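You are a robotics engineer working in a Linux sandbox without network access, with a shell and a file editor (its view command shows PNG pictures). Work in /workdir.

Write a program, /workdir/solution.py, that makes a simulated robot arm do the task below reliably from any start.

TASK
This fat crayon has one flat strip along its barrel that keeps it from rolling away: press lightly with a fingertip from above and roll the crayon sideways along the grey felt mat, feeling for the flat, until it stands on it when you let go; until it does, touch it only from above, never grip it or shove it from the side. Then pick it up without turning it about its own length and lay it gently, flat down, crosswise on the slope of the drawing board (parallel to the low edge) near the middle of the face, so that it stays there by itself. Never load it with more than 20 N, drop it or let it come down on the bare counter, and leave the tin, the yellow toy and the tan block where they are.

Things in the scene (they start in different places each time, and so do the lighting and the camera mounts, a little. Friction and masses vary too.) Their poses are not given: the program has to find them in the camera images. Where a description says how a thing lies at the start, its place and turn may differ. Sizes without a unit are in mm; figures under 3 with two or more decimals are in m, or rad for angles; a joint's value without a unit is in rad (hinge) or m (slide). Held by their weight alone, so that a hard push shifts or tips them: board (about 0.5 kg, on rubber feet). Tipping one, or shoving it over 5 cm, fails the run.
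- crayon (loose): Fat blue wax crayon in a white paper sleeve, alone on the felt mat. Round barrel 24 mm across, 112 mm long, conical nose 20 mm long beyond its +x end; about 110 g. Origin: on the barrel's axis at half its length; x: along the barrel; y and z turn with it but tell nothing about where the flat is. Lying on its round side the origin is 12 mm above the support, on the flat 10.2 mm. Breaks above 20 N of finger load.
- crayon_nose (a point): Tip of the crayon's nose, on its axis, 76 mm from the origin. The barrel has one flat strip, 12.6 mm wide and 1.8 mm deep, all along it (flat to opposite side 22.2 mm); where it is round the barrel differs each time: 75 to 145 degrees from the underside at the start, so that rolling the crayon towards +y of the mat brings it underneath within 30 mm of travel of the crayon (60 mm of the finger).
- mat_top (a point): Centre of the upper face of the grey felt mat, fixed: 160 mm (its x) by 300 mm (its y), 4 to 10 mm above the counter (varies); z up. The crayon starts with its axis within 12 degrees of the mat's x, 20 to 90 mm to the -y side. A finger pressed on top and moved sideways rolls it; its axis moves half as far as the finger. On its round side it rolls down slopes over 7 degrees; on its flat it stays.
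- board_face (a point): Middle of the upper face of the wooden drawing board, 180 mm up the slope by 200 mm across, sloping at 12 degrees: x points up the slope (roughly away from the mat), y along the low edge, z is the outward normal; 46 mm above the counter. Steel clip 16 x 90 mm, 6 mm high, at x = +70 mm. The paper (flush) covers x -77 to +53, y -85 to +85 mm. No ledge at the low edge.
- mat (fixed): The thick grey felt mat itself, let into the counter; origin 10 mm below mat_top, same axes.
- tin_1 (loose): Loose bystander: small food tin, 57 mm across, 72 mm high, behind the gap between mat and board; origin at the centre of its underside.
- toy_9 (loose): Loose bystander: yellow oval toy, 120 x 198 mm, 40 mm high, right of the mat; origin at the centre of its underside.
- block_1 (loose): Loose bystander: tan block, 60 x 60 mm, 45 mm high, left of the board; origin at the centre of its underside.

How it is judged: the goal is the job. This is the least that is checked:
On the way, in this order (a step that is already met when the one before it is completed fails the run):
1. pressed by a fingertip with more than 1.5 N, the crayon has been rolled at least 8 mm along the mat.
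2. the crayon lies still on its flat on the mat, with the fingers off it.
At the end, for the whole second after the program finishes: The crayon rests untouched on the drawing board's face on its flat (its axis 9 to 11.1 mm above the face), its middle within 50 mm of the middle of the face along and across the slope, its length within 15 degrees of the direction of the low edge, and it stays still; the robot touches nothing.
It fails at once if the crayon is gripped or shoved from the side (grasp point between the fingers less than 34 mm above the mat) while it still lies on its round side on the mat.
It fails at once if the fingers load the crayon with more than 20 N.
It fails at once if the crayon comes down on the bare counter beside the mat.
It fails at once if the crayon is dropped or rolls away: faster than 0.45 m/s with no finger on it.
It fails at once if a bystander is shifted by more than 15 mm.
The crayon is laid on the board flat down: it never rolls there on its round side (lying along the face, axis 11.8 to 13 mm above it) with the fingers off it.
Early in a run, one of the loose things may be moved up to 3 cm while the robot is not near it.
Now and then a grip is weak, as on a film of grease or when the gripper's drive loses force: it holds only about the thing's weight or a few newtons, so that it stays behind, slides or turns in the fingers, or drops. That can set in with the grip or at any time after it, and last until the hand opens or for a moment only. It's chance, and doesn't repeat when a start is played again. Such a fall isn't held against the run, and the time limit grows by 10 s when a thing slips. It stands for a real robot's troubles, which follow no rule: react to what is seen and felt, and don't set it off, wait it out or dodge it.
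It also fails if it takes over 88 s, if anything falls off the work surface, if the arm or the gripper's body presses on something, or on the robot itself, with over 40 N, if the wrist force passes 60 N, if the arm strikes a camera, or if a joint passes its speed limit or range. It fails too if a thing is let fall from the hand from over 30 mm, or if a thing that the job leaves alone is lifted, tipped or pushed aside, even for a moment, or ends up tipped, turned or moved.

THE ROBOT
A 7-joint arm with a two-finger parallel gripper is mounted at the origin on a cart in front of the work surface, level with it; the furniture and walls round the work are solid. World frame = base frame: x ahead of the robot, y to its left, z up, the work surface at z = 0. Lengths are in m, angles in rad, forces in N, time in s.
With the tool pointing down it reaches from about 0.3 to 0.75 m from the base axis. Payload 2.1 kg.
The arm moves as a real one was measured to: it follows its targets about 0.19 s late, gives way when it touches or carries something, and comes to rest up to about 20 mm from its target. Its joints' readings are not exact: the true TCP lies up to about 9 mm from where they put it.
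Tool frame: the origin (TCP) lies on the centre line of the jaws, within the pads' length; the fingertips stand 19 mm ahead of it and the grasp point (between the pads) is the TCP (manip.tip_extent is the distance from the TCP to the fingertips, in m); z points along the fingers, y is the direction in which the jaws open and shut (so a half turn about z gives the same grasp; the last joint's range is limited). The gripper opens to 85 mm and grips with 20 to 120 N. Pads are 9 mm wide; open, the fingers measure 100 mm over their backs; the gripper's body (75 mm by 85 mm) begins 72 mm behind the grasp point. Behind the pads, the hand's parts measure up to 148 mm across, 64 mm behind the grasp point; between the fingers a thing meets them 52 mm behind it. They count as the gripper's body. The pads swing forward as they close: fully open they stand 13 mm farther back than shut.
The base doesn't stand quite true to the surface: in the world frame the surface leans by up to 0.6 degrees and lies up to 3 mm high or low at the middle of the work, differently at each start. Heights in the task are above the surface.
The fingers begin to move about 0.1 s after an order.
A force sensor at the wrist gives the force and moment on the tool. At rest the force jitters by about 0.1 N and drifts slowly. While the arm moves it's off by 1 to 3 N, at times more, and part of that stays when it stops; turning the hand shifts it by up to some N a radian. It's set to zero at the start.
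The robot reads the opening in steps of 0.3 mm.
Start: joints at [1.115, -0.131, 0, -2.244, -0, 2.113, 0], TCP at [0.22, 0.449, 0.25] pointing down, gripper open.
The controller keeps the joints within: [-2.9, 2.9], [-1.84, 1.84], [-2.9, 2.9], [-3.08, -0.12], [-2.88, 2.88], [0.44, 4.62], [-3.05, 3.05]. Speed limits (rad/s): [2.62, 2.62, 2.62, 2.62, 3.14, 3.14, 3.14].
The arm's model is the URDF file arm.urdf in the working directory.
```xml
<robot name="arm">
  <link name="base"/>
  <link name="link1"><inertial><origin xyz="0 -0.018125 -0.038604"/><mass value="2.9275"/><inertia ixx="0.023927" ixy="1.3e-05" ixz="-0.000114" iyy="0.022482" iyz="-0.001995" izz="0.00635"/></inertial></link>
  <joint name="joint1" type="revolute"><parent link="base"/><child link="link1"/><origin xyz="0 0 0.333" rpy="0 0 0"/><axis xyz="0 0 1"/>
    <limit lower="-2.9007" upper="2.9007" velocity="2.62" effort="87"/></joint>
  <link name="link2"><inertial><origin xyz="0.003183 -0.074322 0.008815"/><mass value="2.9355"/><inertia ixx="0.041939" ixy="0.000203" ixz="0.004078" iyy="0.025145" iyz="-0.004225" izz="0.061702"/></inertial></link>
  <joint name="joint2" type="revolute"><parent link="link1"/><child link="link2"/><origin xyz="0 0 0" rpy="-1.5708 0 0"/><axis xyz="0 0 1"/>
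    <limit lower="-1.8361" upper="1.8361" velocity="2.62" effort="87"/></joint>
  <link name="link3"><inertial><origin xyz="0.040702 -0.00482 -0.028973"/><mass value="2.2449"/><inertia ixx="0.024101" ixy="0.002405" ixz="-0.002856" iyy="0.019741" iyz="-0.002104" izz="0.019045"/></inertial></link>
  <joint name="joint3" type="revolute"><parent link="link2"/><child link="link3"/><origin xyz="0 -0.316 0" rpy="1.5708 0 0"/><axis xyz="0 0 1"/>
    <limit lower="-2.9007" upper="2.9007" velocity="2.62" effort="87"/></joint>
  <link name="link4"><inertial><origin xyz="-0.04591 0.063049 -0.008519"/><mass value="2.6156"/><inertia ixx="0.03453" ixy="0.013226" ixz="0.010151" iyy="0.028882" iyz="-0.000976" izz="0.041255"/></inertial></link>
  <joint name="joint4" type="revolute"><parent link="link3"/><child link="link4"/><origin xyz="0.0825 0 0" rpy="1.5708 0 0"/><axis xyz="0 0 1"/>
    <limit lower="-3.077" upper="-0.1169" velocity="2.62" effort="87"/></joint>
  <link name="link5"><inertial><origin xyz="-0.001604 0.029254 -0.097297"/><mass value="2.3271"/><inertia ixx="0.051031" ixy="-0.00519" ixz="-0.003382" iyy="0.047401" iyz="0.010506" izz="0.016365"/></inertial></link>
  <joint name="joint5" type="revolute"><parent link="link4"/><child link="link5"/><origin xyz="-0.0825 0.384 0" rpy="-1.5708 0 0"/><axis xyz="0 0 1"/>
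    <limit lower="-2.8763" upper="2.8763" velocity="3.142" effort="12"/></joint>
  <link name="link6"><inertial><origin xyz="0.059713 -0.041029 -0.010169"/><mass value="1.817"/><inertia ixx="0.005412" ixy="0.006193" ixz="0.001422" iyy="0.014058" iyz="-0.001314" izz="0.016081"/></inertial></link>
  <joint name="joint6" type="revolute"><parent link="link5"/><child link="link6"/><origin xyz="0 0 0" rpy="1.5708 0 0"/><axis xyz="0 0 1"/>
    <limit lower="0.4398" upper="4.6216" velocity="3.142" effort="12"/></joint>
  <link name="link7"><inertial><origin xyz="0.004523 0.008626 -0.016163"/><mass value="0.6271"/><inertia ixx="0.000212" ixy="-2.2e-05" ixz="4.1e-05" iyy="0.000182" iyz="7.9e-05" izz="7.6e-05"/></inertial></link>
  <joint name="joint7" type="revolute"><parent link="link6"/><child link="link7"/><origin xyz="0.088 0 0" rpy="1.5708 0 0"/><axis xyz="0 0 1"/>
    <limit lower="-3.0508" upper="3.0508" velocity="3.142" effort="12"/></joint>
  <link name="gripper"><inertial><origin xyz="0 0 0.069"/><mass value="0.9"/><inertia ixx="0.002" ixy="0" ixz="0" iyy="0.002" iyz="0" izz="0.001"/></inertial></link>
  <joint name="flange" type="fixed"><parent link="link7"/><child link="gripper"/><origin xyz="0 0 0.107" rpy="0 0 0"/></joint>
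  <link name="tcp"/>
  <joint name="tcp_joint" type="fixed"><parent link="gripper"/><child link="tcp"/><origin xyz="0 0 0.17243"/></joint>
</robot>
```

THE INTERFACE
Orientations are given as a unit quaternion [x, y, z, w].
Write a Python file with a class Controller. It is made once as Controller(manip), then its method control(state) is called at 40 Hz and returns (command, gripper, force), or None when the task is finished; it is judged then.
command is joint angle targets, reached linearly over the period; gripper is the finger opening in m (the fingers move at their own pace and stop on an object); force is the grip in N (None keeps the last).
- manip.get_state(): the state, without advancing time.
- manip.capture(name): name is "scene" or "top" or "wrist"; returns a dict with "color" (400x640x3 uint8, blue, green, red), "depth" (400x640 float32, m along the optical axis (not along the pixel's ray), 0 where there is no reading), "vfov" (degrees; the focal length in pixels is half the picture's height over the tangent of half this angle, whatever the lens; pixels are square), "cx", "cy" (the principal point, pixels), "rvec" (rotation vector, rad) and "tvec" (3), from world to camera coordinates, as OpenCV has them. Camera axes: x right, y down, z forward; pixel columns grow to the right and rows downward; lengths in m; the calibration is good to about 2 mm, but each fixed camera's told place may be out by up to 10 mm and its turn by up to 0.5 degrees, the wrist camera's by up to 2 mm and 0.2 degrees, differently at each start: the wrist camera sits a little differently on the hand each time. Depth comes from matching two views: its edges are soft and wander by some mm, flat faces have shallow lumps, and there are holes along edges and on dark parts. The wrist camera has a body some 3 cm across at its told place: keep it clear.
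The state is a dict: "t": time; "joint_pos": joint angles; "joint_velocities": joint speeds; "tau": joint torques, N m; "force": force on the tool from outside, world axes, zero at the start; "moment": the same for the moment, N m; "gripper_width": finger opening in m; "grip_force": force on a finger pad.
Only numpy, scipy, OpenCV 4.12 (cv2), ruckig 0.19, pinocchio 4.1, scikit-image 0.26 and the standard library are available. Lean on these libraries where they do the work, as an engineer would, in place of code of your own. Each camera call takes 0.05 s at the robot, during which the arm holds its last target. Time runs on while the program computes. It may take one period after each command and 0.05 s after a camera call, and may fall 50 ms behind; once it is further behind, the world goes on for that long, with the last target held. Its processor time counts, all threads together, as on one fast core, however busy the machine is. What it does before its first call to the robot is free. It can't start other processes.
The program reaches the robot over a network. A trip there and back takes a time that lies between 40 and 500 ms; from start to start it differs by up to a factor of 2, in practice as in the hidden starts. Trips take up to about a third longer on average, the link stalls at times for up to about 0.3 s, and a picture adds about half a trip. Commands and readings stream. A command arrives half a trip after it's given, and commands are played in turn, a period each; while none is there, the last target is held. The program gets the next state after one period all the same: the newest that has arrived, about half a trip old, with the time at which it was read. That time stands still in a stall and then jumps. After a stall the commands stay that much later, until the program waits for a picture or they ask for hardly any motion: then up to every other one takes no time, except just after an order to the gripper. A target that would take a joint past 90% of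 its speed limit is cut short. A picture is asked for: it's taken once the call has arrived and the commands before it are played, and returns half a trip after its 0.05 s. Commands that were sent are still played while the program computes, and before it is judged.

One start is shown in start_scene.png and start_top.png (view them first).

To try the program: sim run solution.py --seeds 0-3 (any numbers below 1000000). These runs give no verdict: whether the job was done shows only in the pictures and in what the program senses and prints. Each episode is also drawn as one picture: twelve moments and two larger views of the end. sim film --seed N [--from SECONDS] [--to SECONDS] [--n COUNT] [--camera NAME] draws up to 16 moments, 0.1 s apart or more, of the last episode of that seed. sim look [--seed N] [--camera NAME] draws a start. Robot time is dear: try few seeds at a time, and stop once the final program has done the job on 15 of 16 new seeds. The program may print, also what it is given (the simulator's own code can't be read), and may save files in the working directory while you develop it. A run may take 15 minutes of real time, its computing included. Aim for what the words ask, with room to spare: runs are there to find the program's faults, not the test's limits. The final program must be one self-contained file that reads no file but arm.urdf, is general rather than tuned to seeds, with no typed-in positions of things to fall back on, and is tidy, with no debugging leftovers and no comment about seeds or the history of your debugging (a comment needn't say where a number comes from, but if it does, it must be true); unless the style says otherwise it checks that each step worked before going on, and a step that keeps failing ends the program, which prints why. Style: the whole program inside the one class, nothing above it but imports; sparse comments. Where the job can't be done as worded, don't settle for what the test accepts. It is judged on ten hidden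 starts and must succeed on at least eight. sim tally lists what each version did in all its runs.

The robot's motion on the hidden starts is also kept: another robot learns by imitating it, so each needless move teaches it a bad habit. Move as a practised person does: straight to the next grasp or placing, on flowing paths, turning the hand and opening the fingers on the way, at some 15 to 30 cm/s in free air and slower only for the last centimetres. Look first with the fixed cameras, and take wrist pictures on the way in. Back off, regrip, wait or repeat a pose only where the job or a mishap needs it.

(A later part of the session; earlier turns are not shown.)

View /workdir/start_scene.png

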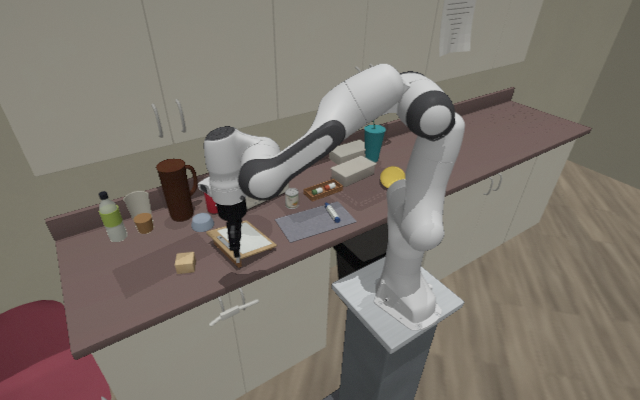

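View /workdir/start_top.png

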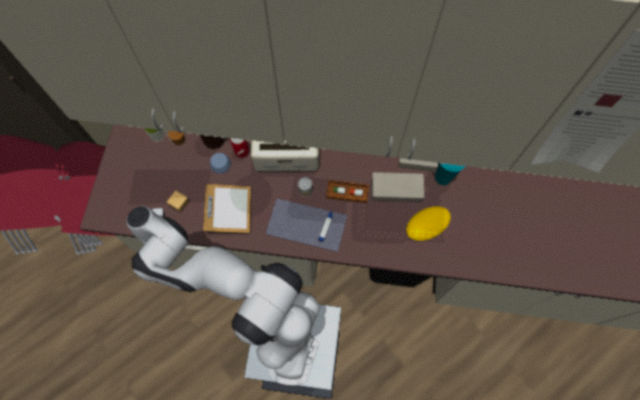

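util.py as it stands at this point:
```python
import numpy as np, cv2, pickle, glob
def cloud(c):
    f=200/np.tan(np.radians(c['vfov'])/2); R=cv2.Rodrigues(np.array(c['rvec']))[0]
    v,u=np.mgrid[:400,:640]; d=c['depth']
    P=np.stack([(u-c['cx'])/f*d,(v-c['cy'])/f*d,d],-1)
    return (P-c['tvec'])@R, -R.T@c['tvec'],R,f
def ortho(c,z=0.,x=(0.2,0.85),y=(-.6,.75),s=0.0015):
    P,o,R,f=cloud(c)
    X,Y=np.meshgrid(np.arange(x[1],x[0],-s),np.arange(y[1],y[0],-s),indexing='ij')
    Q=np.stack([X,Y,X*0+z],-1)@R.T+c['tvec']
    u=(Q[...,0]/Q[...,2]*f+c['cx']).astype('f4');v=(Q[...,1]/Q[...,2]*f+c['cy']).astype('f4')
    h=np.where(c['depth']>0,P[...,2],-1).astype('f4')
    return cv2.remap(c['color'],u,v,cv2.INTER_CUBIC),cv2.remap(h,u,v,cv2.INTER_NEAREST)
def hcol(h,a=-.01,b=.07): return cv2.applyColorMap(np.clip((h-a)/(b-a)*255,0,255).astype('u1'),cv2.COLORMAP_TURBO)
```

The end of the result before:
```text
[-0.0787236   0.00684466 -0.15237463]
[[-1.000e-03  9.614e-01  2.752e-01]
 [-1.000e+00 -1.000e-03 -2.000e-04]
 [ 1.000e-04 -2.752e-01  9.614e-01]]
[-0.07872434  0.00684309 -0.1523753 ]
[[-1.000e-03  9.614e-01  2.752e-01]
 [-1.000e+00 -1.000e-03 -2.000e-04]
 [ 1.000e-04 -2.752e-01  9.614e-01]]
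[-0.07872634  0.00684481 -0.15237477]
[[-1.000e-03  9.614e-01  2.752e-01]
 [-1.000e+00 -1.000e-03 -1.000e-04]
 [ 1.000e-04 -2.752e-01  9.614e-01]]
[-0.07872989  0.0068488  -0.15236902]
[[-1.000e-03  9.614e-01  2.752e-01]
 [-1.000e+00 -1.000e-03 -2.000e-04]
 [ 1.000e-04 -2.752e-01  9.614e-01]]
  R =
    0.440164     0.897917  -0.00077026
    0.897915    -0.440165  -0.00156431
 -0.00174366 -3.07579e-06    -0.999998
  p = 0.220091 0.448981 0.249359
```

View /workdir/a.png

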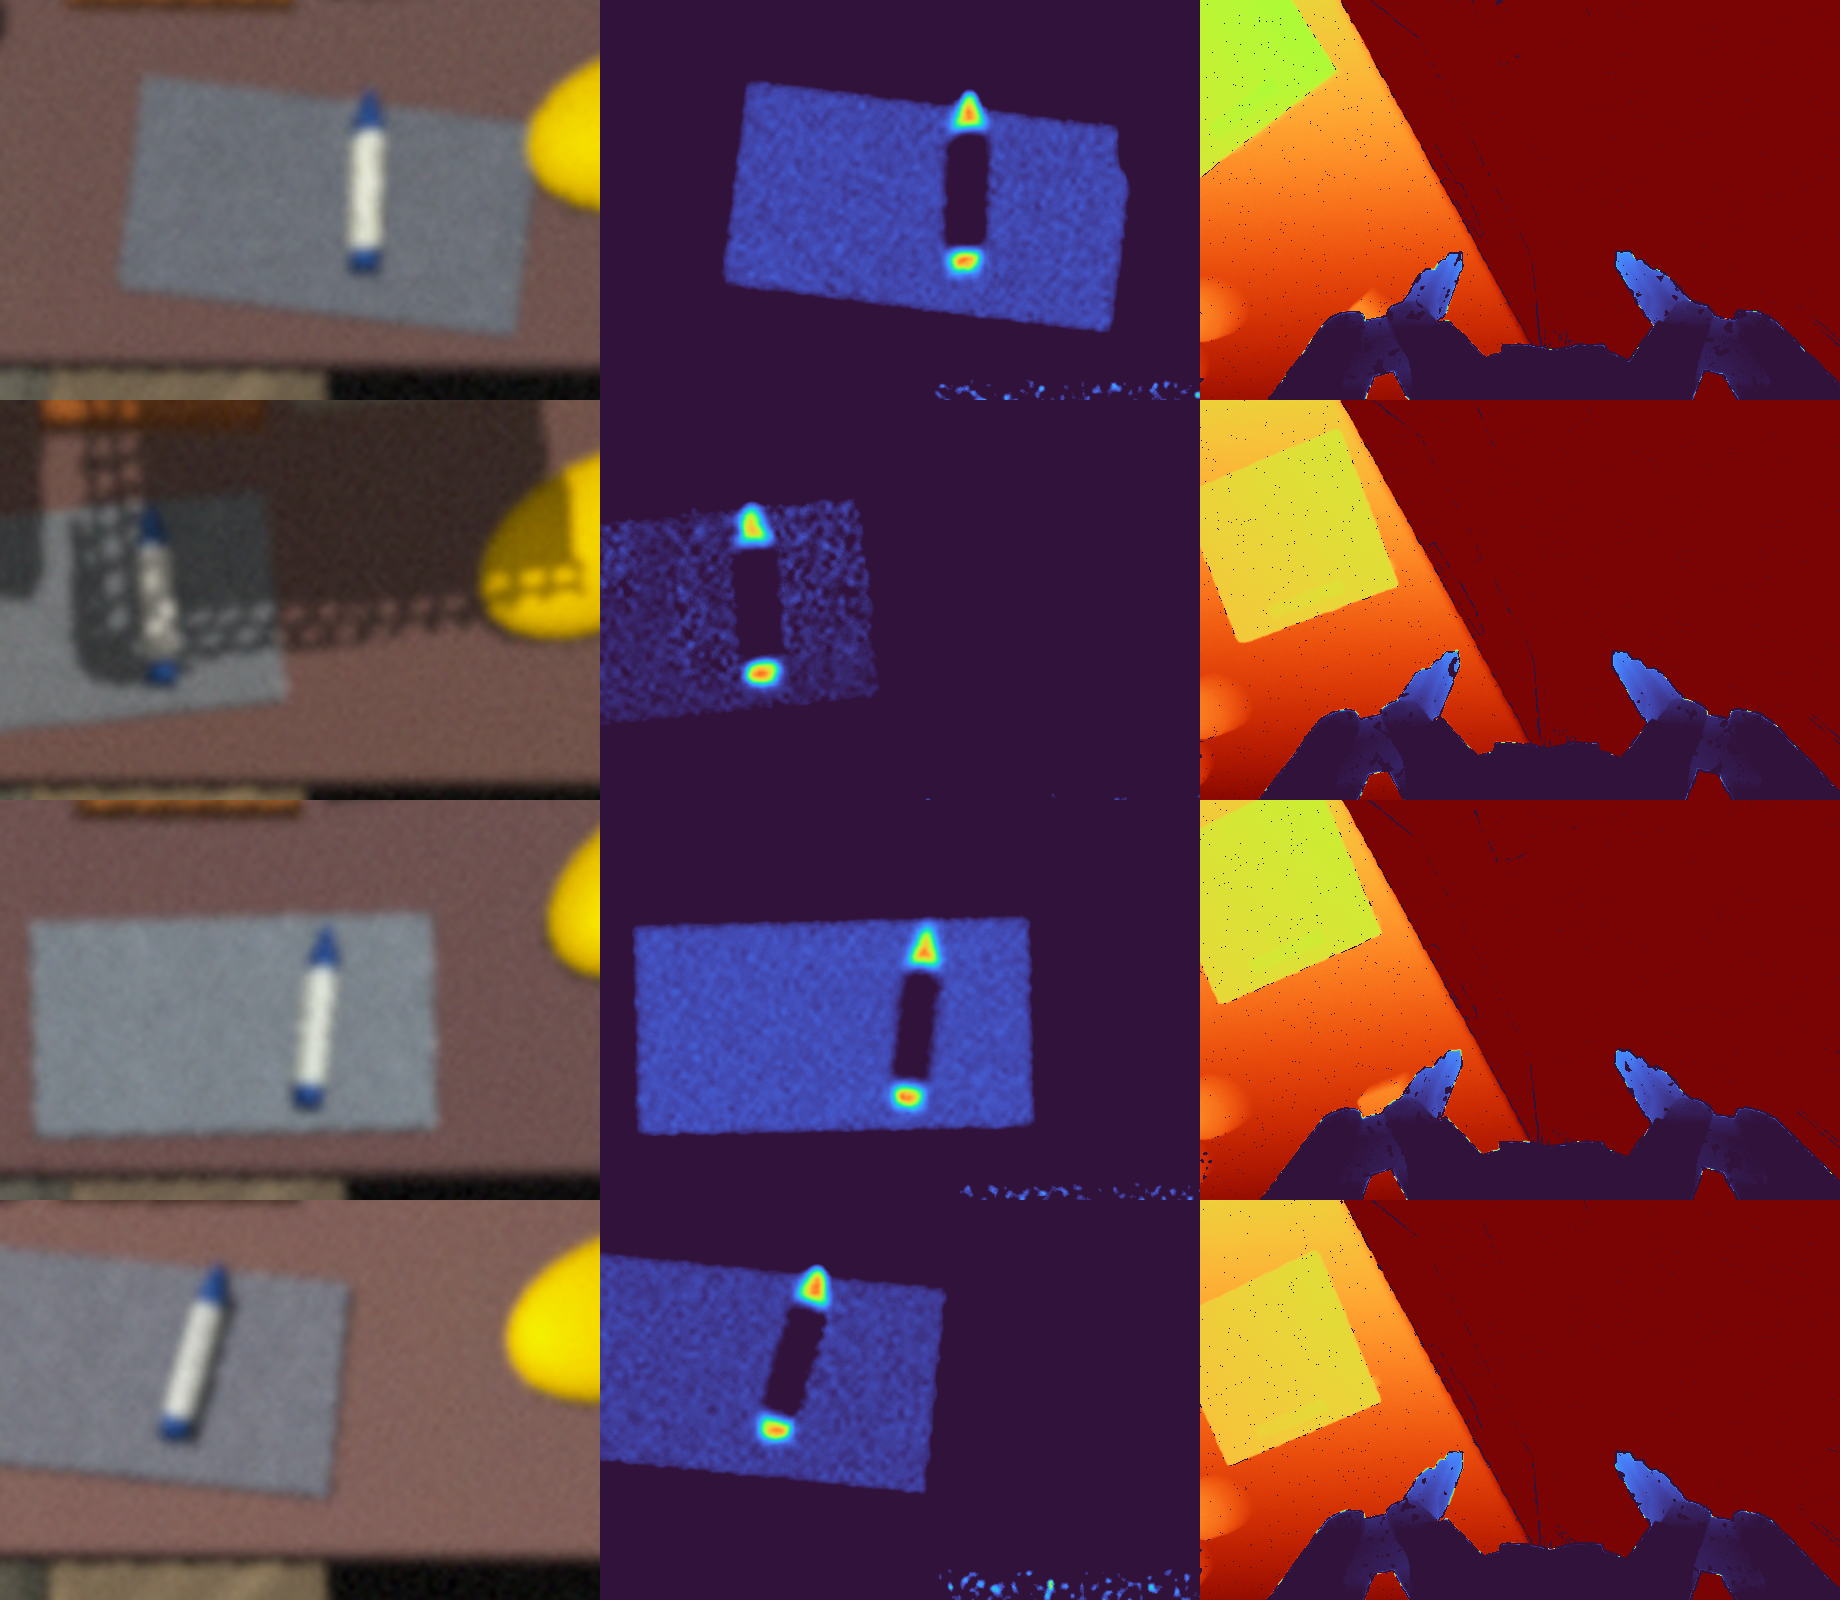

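```bash
cd /workdir; cat > base.py <<'E'
import numpy as np, cv2, pickle, os, time, itertools
import pinocchio as pin
from scipy.spatial.transform import Rotation as Rot
class Base:
    DT=0.025
    def __init__(s, manip):
        s.m=manip; s.model=pin.buildModelFromUrdf('arm.urdf'); s.data=s.model.createData(); s.fid=s.model.getFrameId('tcp')
        s.st=manip.get_state(); s.q=np.array(s.st['joint_pos']); s.p,s.R=s.fk(s.q); s.w=0.085; s.f=20
        s.log=[]; s.pics=[]; s.tag=''; s.gen=s.run()
    def fk(s,q):
        pin.framesForwardKinematics(s.model,s.data,np.asarray(q)); T=s.data.oMf[s.fid]; return T.translation.copy(),T.rotation.copy()
    def ik(s,p,R,q):
        q=q.copy()
        for _ in range(3):
            a,B=s.fk(q); e=np.r_[p-a,pin.log3(R@B.T)]
            J=pin.computeFrameJacobian(s.model,s.data,q,s.fid,pin.LOCAL_WORLD_ALIGNED)
            J=np.vstack([J,[0,0,1,0,0,0,0]]); q+=np.linalg.solve(J,np.r_[e,-q[2]])
        return q
    def down(s,yaw): return Rot.from_euler('z',yaw).as_matrix()@np.diag([1.,-1,-1])
    def cap(s,n):
        c=s.m.capture(n); s.pics.append((n,s.tag,s.m.get_state(),c)); return c
    def cloud(s,c):
        f=200/np.tan(np.radians(c['vfov'])/2); R=cv2.Rodrigues(np.array(c['rvec']))[0]
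        v,u=np.mgrid[:400,:640]; d=c['depth']
        return (np.stack([(u-c['cx'])/f*d,(v-c['cy'])/f*d,d],-1)-c['tvec'])@R
    def ends(s,c):
        P=s.cloud(c); cf=c['color'].astype('f4')+4; b=(cf[...,0]-cf[...,2])/(cf[...,0]+cf[...,2])
        m=(b>.3)&(cf[...,0]>cf[...,1]*1.25)&(c['depth']>0)&(abs(P[...,2]-.02)<.035)
        n,L,S,_=cv2.connectedComponentsWithStats(m.astype('u1'))
        B=[(np.median(P[L==i],0),S[i,4]) for i in range(1,n) if S[i,4]>5]
        best=max(((a,b) for a,b in itertools.combinations(B,2) if .09<np.linalg.norm(a[0]-b[0])<.135),key=lambda x:min(x[0][1],x[1][1]))
        a,b=sorted([best[0][0],best[1][0]],key=lambda p:p[0]); return (a+b)/2,np.arctan2(*(b-a)[1::-1])
    def move(s,p,R,T):
        p0,R0=s.p.copy(),s.R.copy(); w=pin.log3(R@R0.T); n=int(T/s.DT)
        for i in range(1,n+1):
            u=i/n; u=u**3*(10-15*u+6*u*u); s.p=p0+(p-p0)*u; s.R=pin.exp3(w*u)@R0; yield
    def wait(s,T):
        for i in range(int(T/s.DT)): yield
    def control(s,st):
        s.st=st
        try: next(s.gen)
        except StopIteration:
            pickle.dump((s.log,s.pics),open(f'data/e_{int(time.time())%100000}_{os.getpid()}.pkl','wb')); print('saved',os.getpid()); return None
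        s.q=s.ik(s.p,s.R,s.q); a,B=s.fk(st['joint_pos'])
        s.log.append(dict(st,qc=s.q.copy(),pc=s.p.copy(),p=a,er=pin.log3(B@s.R.T),tag=s.tag,wc=s.w))
        return s.q,s.w,s.f
E
cat > e1b.py <<'E'
class Controller(Base):
    def run(s):
        c,yaw=s.ends(s.cap('top')); print(c,yaw)
        R=s.down(yaw); s.w=0
        yield from s.move(np.r_[c[:2],.15],R,3.)
        s.cap('wrist')
        yield from s.wait(1)
        c,yaw=s.ends(s.cap('wrist')); print(c,yaw); R=s.down(yaw)
        yield from s.move(np.r_[c[:2],.085],R,1.)
        yield from s.wait(1)
        c,yaw=s.ends(s.cap('wrist')); print(c,yaw)
        p=s.p.copy()
        for ax in (1,2,0):
            for d,n in ((1,80),(-1,80)):
                for i in range(n):
                    s.p=s.p+np.eye(3)[ax]*d*.015*s.DT; yield
                yield from s.wait(.6)
        s.cap('wrist'); s.cap('scene')
E
cat base.py e1b.py > e1.py; sim run e1.py --seeds 0-1; ls data pics
```

```text
seed 0: ran (24.2 s)
  peaks (forces smoothed over 0.04 s; joint_speed as a share of its limit): {'wrist_N': 0.88, 'joint_speed': 0.52}
  printed:
    [ 0.44966229 -0.2724587   0.02654399] -0.024563270688233153
    [ 0.44781703 -0.28045836  0.02913389] -0.1123079883508236
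    [ 0.45330458 -0.27460354  0.03031271] -0.015755168960393008
    saved 1049
seed 1: stopped at 6.84 s: the program stopped with an error, or used up its computing time (6.84 s)
  peaks (forces smoothed over 0.04 s; joint_speed as a share of its limit): {'wrist_N': 0.75, 'joint_speed': 0.39}
  printed:
    Traceback (most recent call last):
      File "/workdir/e1.py", line 41, in control
        try: next(s.gen)
             ~~~~^^^^^^^
      File "/workdir/e1.py", line 57, in run
        c,yaw=s.ends(s.cap('wrist')); print(c,yaw)
              ~~~~~~^^^^^^^^^^^^^^^^
      File "/workdir/e1.py", line 31, in ends
        best=max(((a,b) for a,b in itertools.combinations(B,2) if .09<np.linalg.norm(a[0]-b[0])<.135),key=lambda x:min(x[0][1],x[1][1]))
    ValueError: max() iterable argument is empty
    [ 0.44613774 -0.11801671  0.01382798] 0.05731813016073131
    [ 0.45627304 -0.14219875  0.03046247] 0.100846521135312
seed 0 drawn, picture: /workdir/pics/film_6_0.png
seed 1 drawn, picture: /workdir/pics/film_6_1.png
2 run
data:
e_24428_1049.pkl
p0_918.pkl
p1_919.pkl
p2_922.pkl
p3_920.pkl

pics:
film_6_0.png
film_6_1.png
look_1.png
```

```bash
cd /workdir; python3 -c "import matplotlib; print(matplotlib.__version__)"; cat >> util.py <<'E'
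def load(pat):
    L,P=pickle.load(open(sorted(glob.glob(f'data/*{pat}*'))[-1],'rb'))
    return {k:np.array([l[k] for l in L]) for k in L[0]},P
def plot(panels,fn,W=1600,H=220):
    cols=[(0,0,220),(0,150,0),(220,0,0),(0,0,0),(200,0,200),(0,170,200),(200,170,0)]
    out=[]
    for name,x,Y in panels:
        Y=np.array(Y,float); Y=Y.reshape(len(x),-1); im=np.full((H,W,3),255,'u1')
        lo,hi=np.nanmin(Y),np.nanmax(Y); hi+=1e-9; x0,x1=x.min(),x.max()
        fx=lambda v:60+(v-x0)/(x1-x0)*(W-70); fy=lambda v:H-18-(v-lo)/(hi-lo)*(H-28)
        def ticks(a,b,n):
            s=10**np.floor(np.log10((b-a)/n)); s*=[k for k in(1,2,5,10) if (b-a)/s/k<=n][0]; return np.arange(np.ceil(a/s),b/s)*s
        for v in ticks(lo,hi,8): cv2.line(im,(60,int(fy(v))),(W,int(fy(v))),(225,)*3); cv2.putText(im,'%g'%round(v,5),(2,int(fy(v))+4),0,.4,(0,0,0))
        for v in ticks(x0,x1,30): cv2.line(im,(int(fx(v)),0),(int(fx(v)),H-15),(225,)*3); cv2.putText(im,'%g'%round(v,5),(int(fx(v))-8,H-3),0,.4,(0,0,0))
        for k in range(Y.shape[1]):
            ok=np.isfinite(Y[:,k]); cv2.polylines(im,[(np.c_[fx(x[ok]),fy(Y[ok,k])]*16).astype('i4')],False,cols[k%7],1,cv2.LINE_AA,4)
        cv2.putText(im,name,(70,14),0,.5,(0,0,0)); out.append(im)
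    cv2.imwrite(fn,np.vstack(out))
E
python3 -c "
from util import *
L,P=load('1049'); t=L['t']; k=t>7
plot([('p-pc',t,(L['p']-L['pc'])*1e3),('er deg',t,np.degrees(L['er'])),('q-qc',t,(L['joint_pos']-L['qc']).clip(-.03,.03)),('F',t,L['force']),('p',t[k],np.c_[L['p'][k]-L['pc'][k][0],L['pc'][k]-L['pc'][k][0]]*1e3),('w',t,L['gripper_width'])],'a.png')
cv2.imwrite('b.png',np.vstack([np.hstack([c['color'],hcol(cloud(c)[0][...,2],0,.04)]) for n,_,_,c in P if n=='wrist']))
"
```

View /workdir/a.png

View /workdir/b.png

```text
Traceback (most recent call last):
  File "<string>", line 1, in <module>
    import matplotlib; print(matplotlib.__version__)
    ^^^^^^^^^^^^^^^^^
ModuleNotFoundError: No module named 'matplotlib'
```

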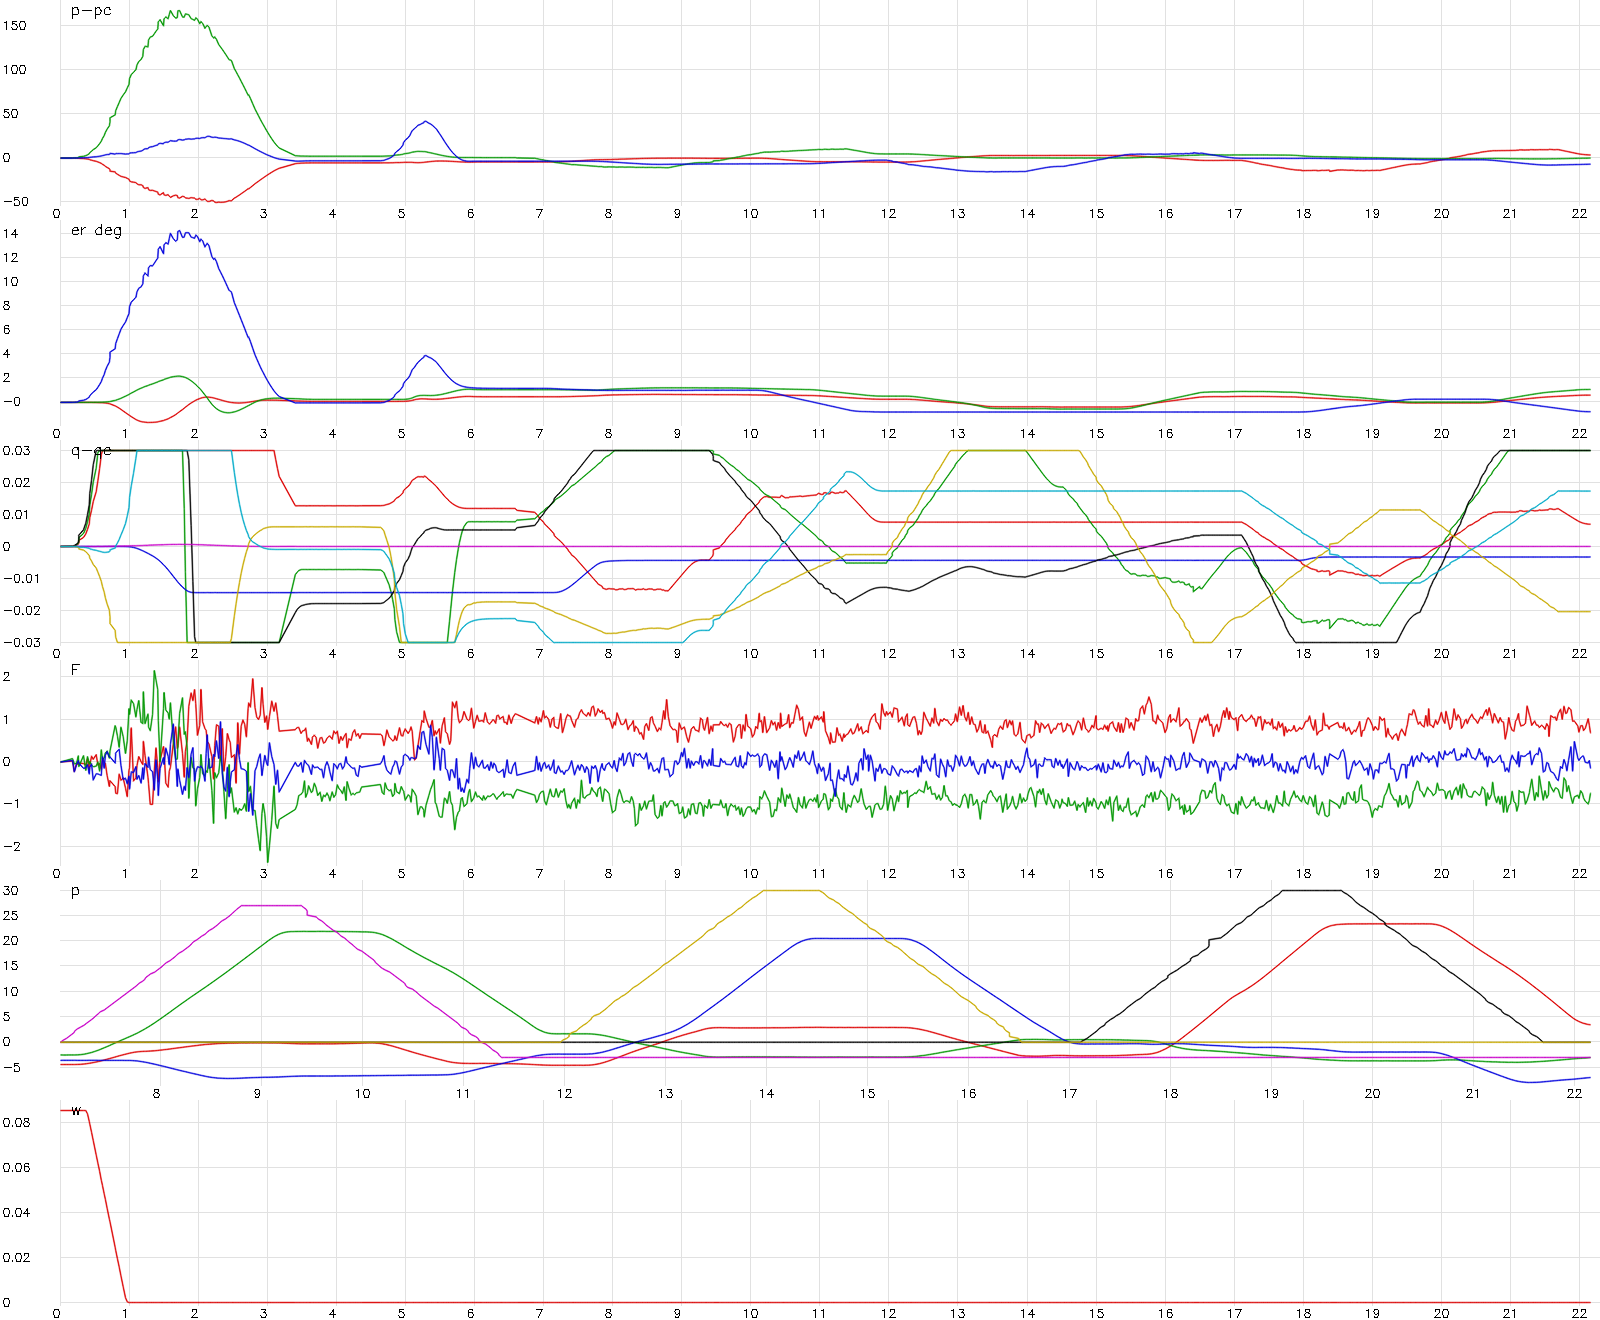

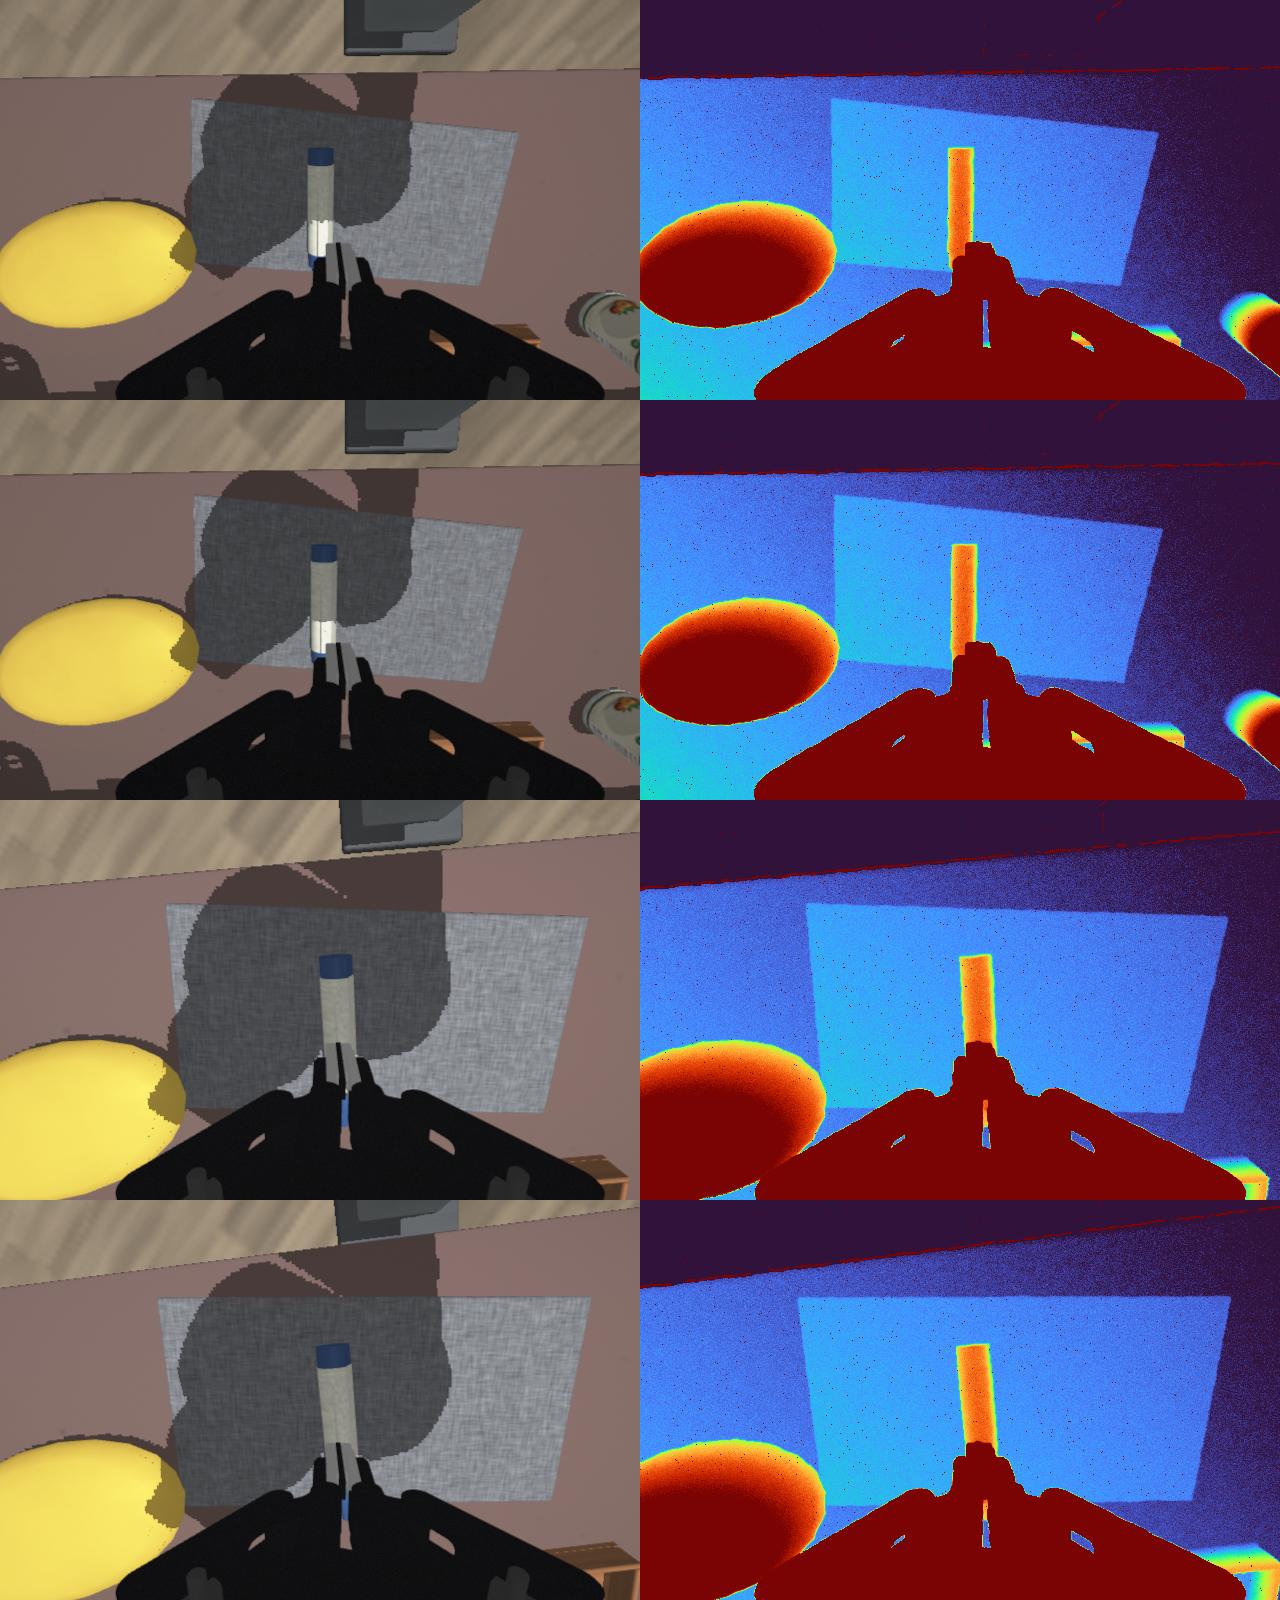

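```bash
cd /workdir; cat > id1.py <<'E'
from util import *
import pinocchio as pin
np.set_printoptions(precision=3,suppress=True,linewidth=160)
m=pin.buildModelFromUrdf('arm.urdf');D=m.createData();fid=m.getFrameId('tcp')
L,P=load('1049'); t=L['t']; q=L['joint_pos']; v=L['joint_velocities']
g=np.array([pin.computeGeneralizedGravity(m,D,x).copy() for x in q]); tau=L['tau']-g
J=np.array([pin.computeFrameJacobian(m,D,x,fid,pin.LOCAL_WORLD_ALIGNED).copy() for x in q])
k=t>3.3
plot([(f'j{j+1} tau-g, 50*(qc-q), 20 v',t[k],np.c_[tau[k,j],(50*(L['qc']-q)[k,j]).clip(-3,3),(20*v[k,j]).clip(-3,3)]) for j in range(7)],'a.png')
print(np.diff(t)[:60]*1e3)
c=P[2][3]; cv2.imwrite('b.png',np.hstack([cv2.resize(P[3][3]['color'][140:310,280:400],None,fx=6,fy=6,interpolation=cv2.INTER_CUBIC),cv2.resize(hcol(P[3][3]['depth'],.15,.2)[140:310,280:400],None,fx=6,fy=6,interpolation=0)]))
E
python3 id1.py
```

View /workdir/a.png

View /workdir/b.png

```text
[175.   25.   33.3  25.    8.4   0.   66.6  33.4  25.   25.    8.3  25.   25.   41.7  25.   25.   25.   16.6  25.   16.7  25.   33.3   8.4   0.   75.    8.3
  25.   25.   25.   33.3  33.4  25.   25.    8.3  25.   33.3  33.4  16.6  25.   33.4  25.    8.3  25.   41.7   8.3  25.   33.3  25.   25.   25.    8.4  25.
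  50.    8.3  25.   33.3  16.7  16.7  41.6  33.4]
```

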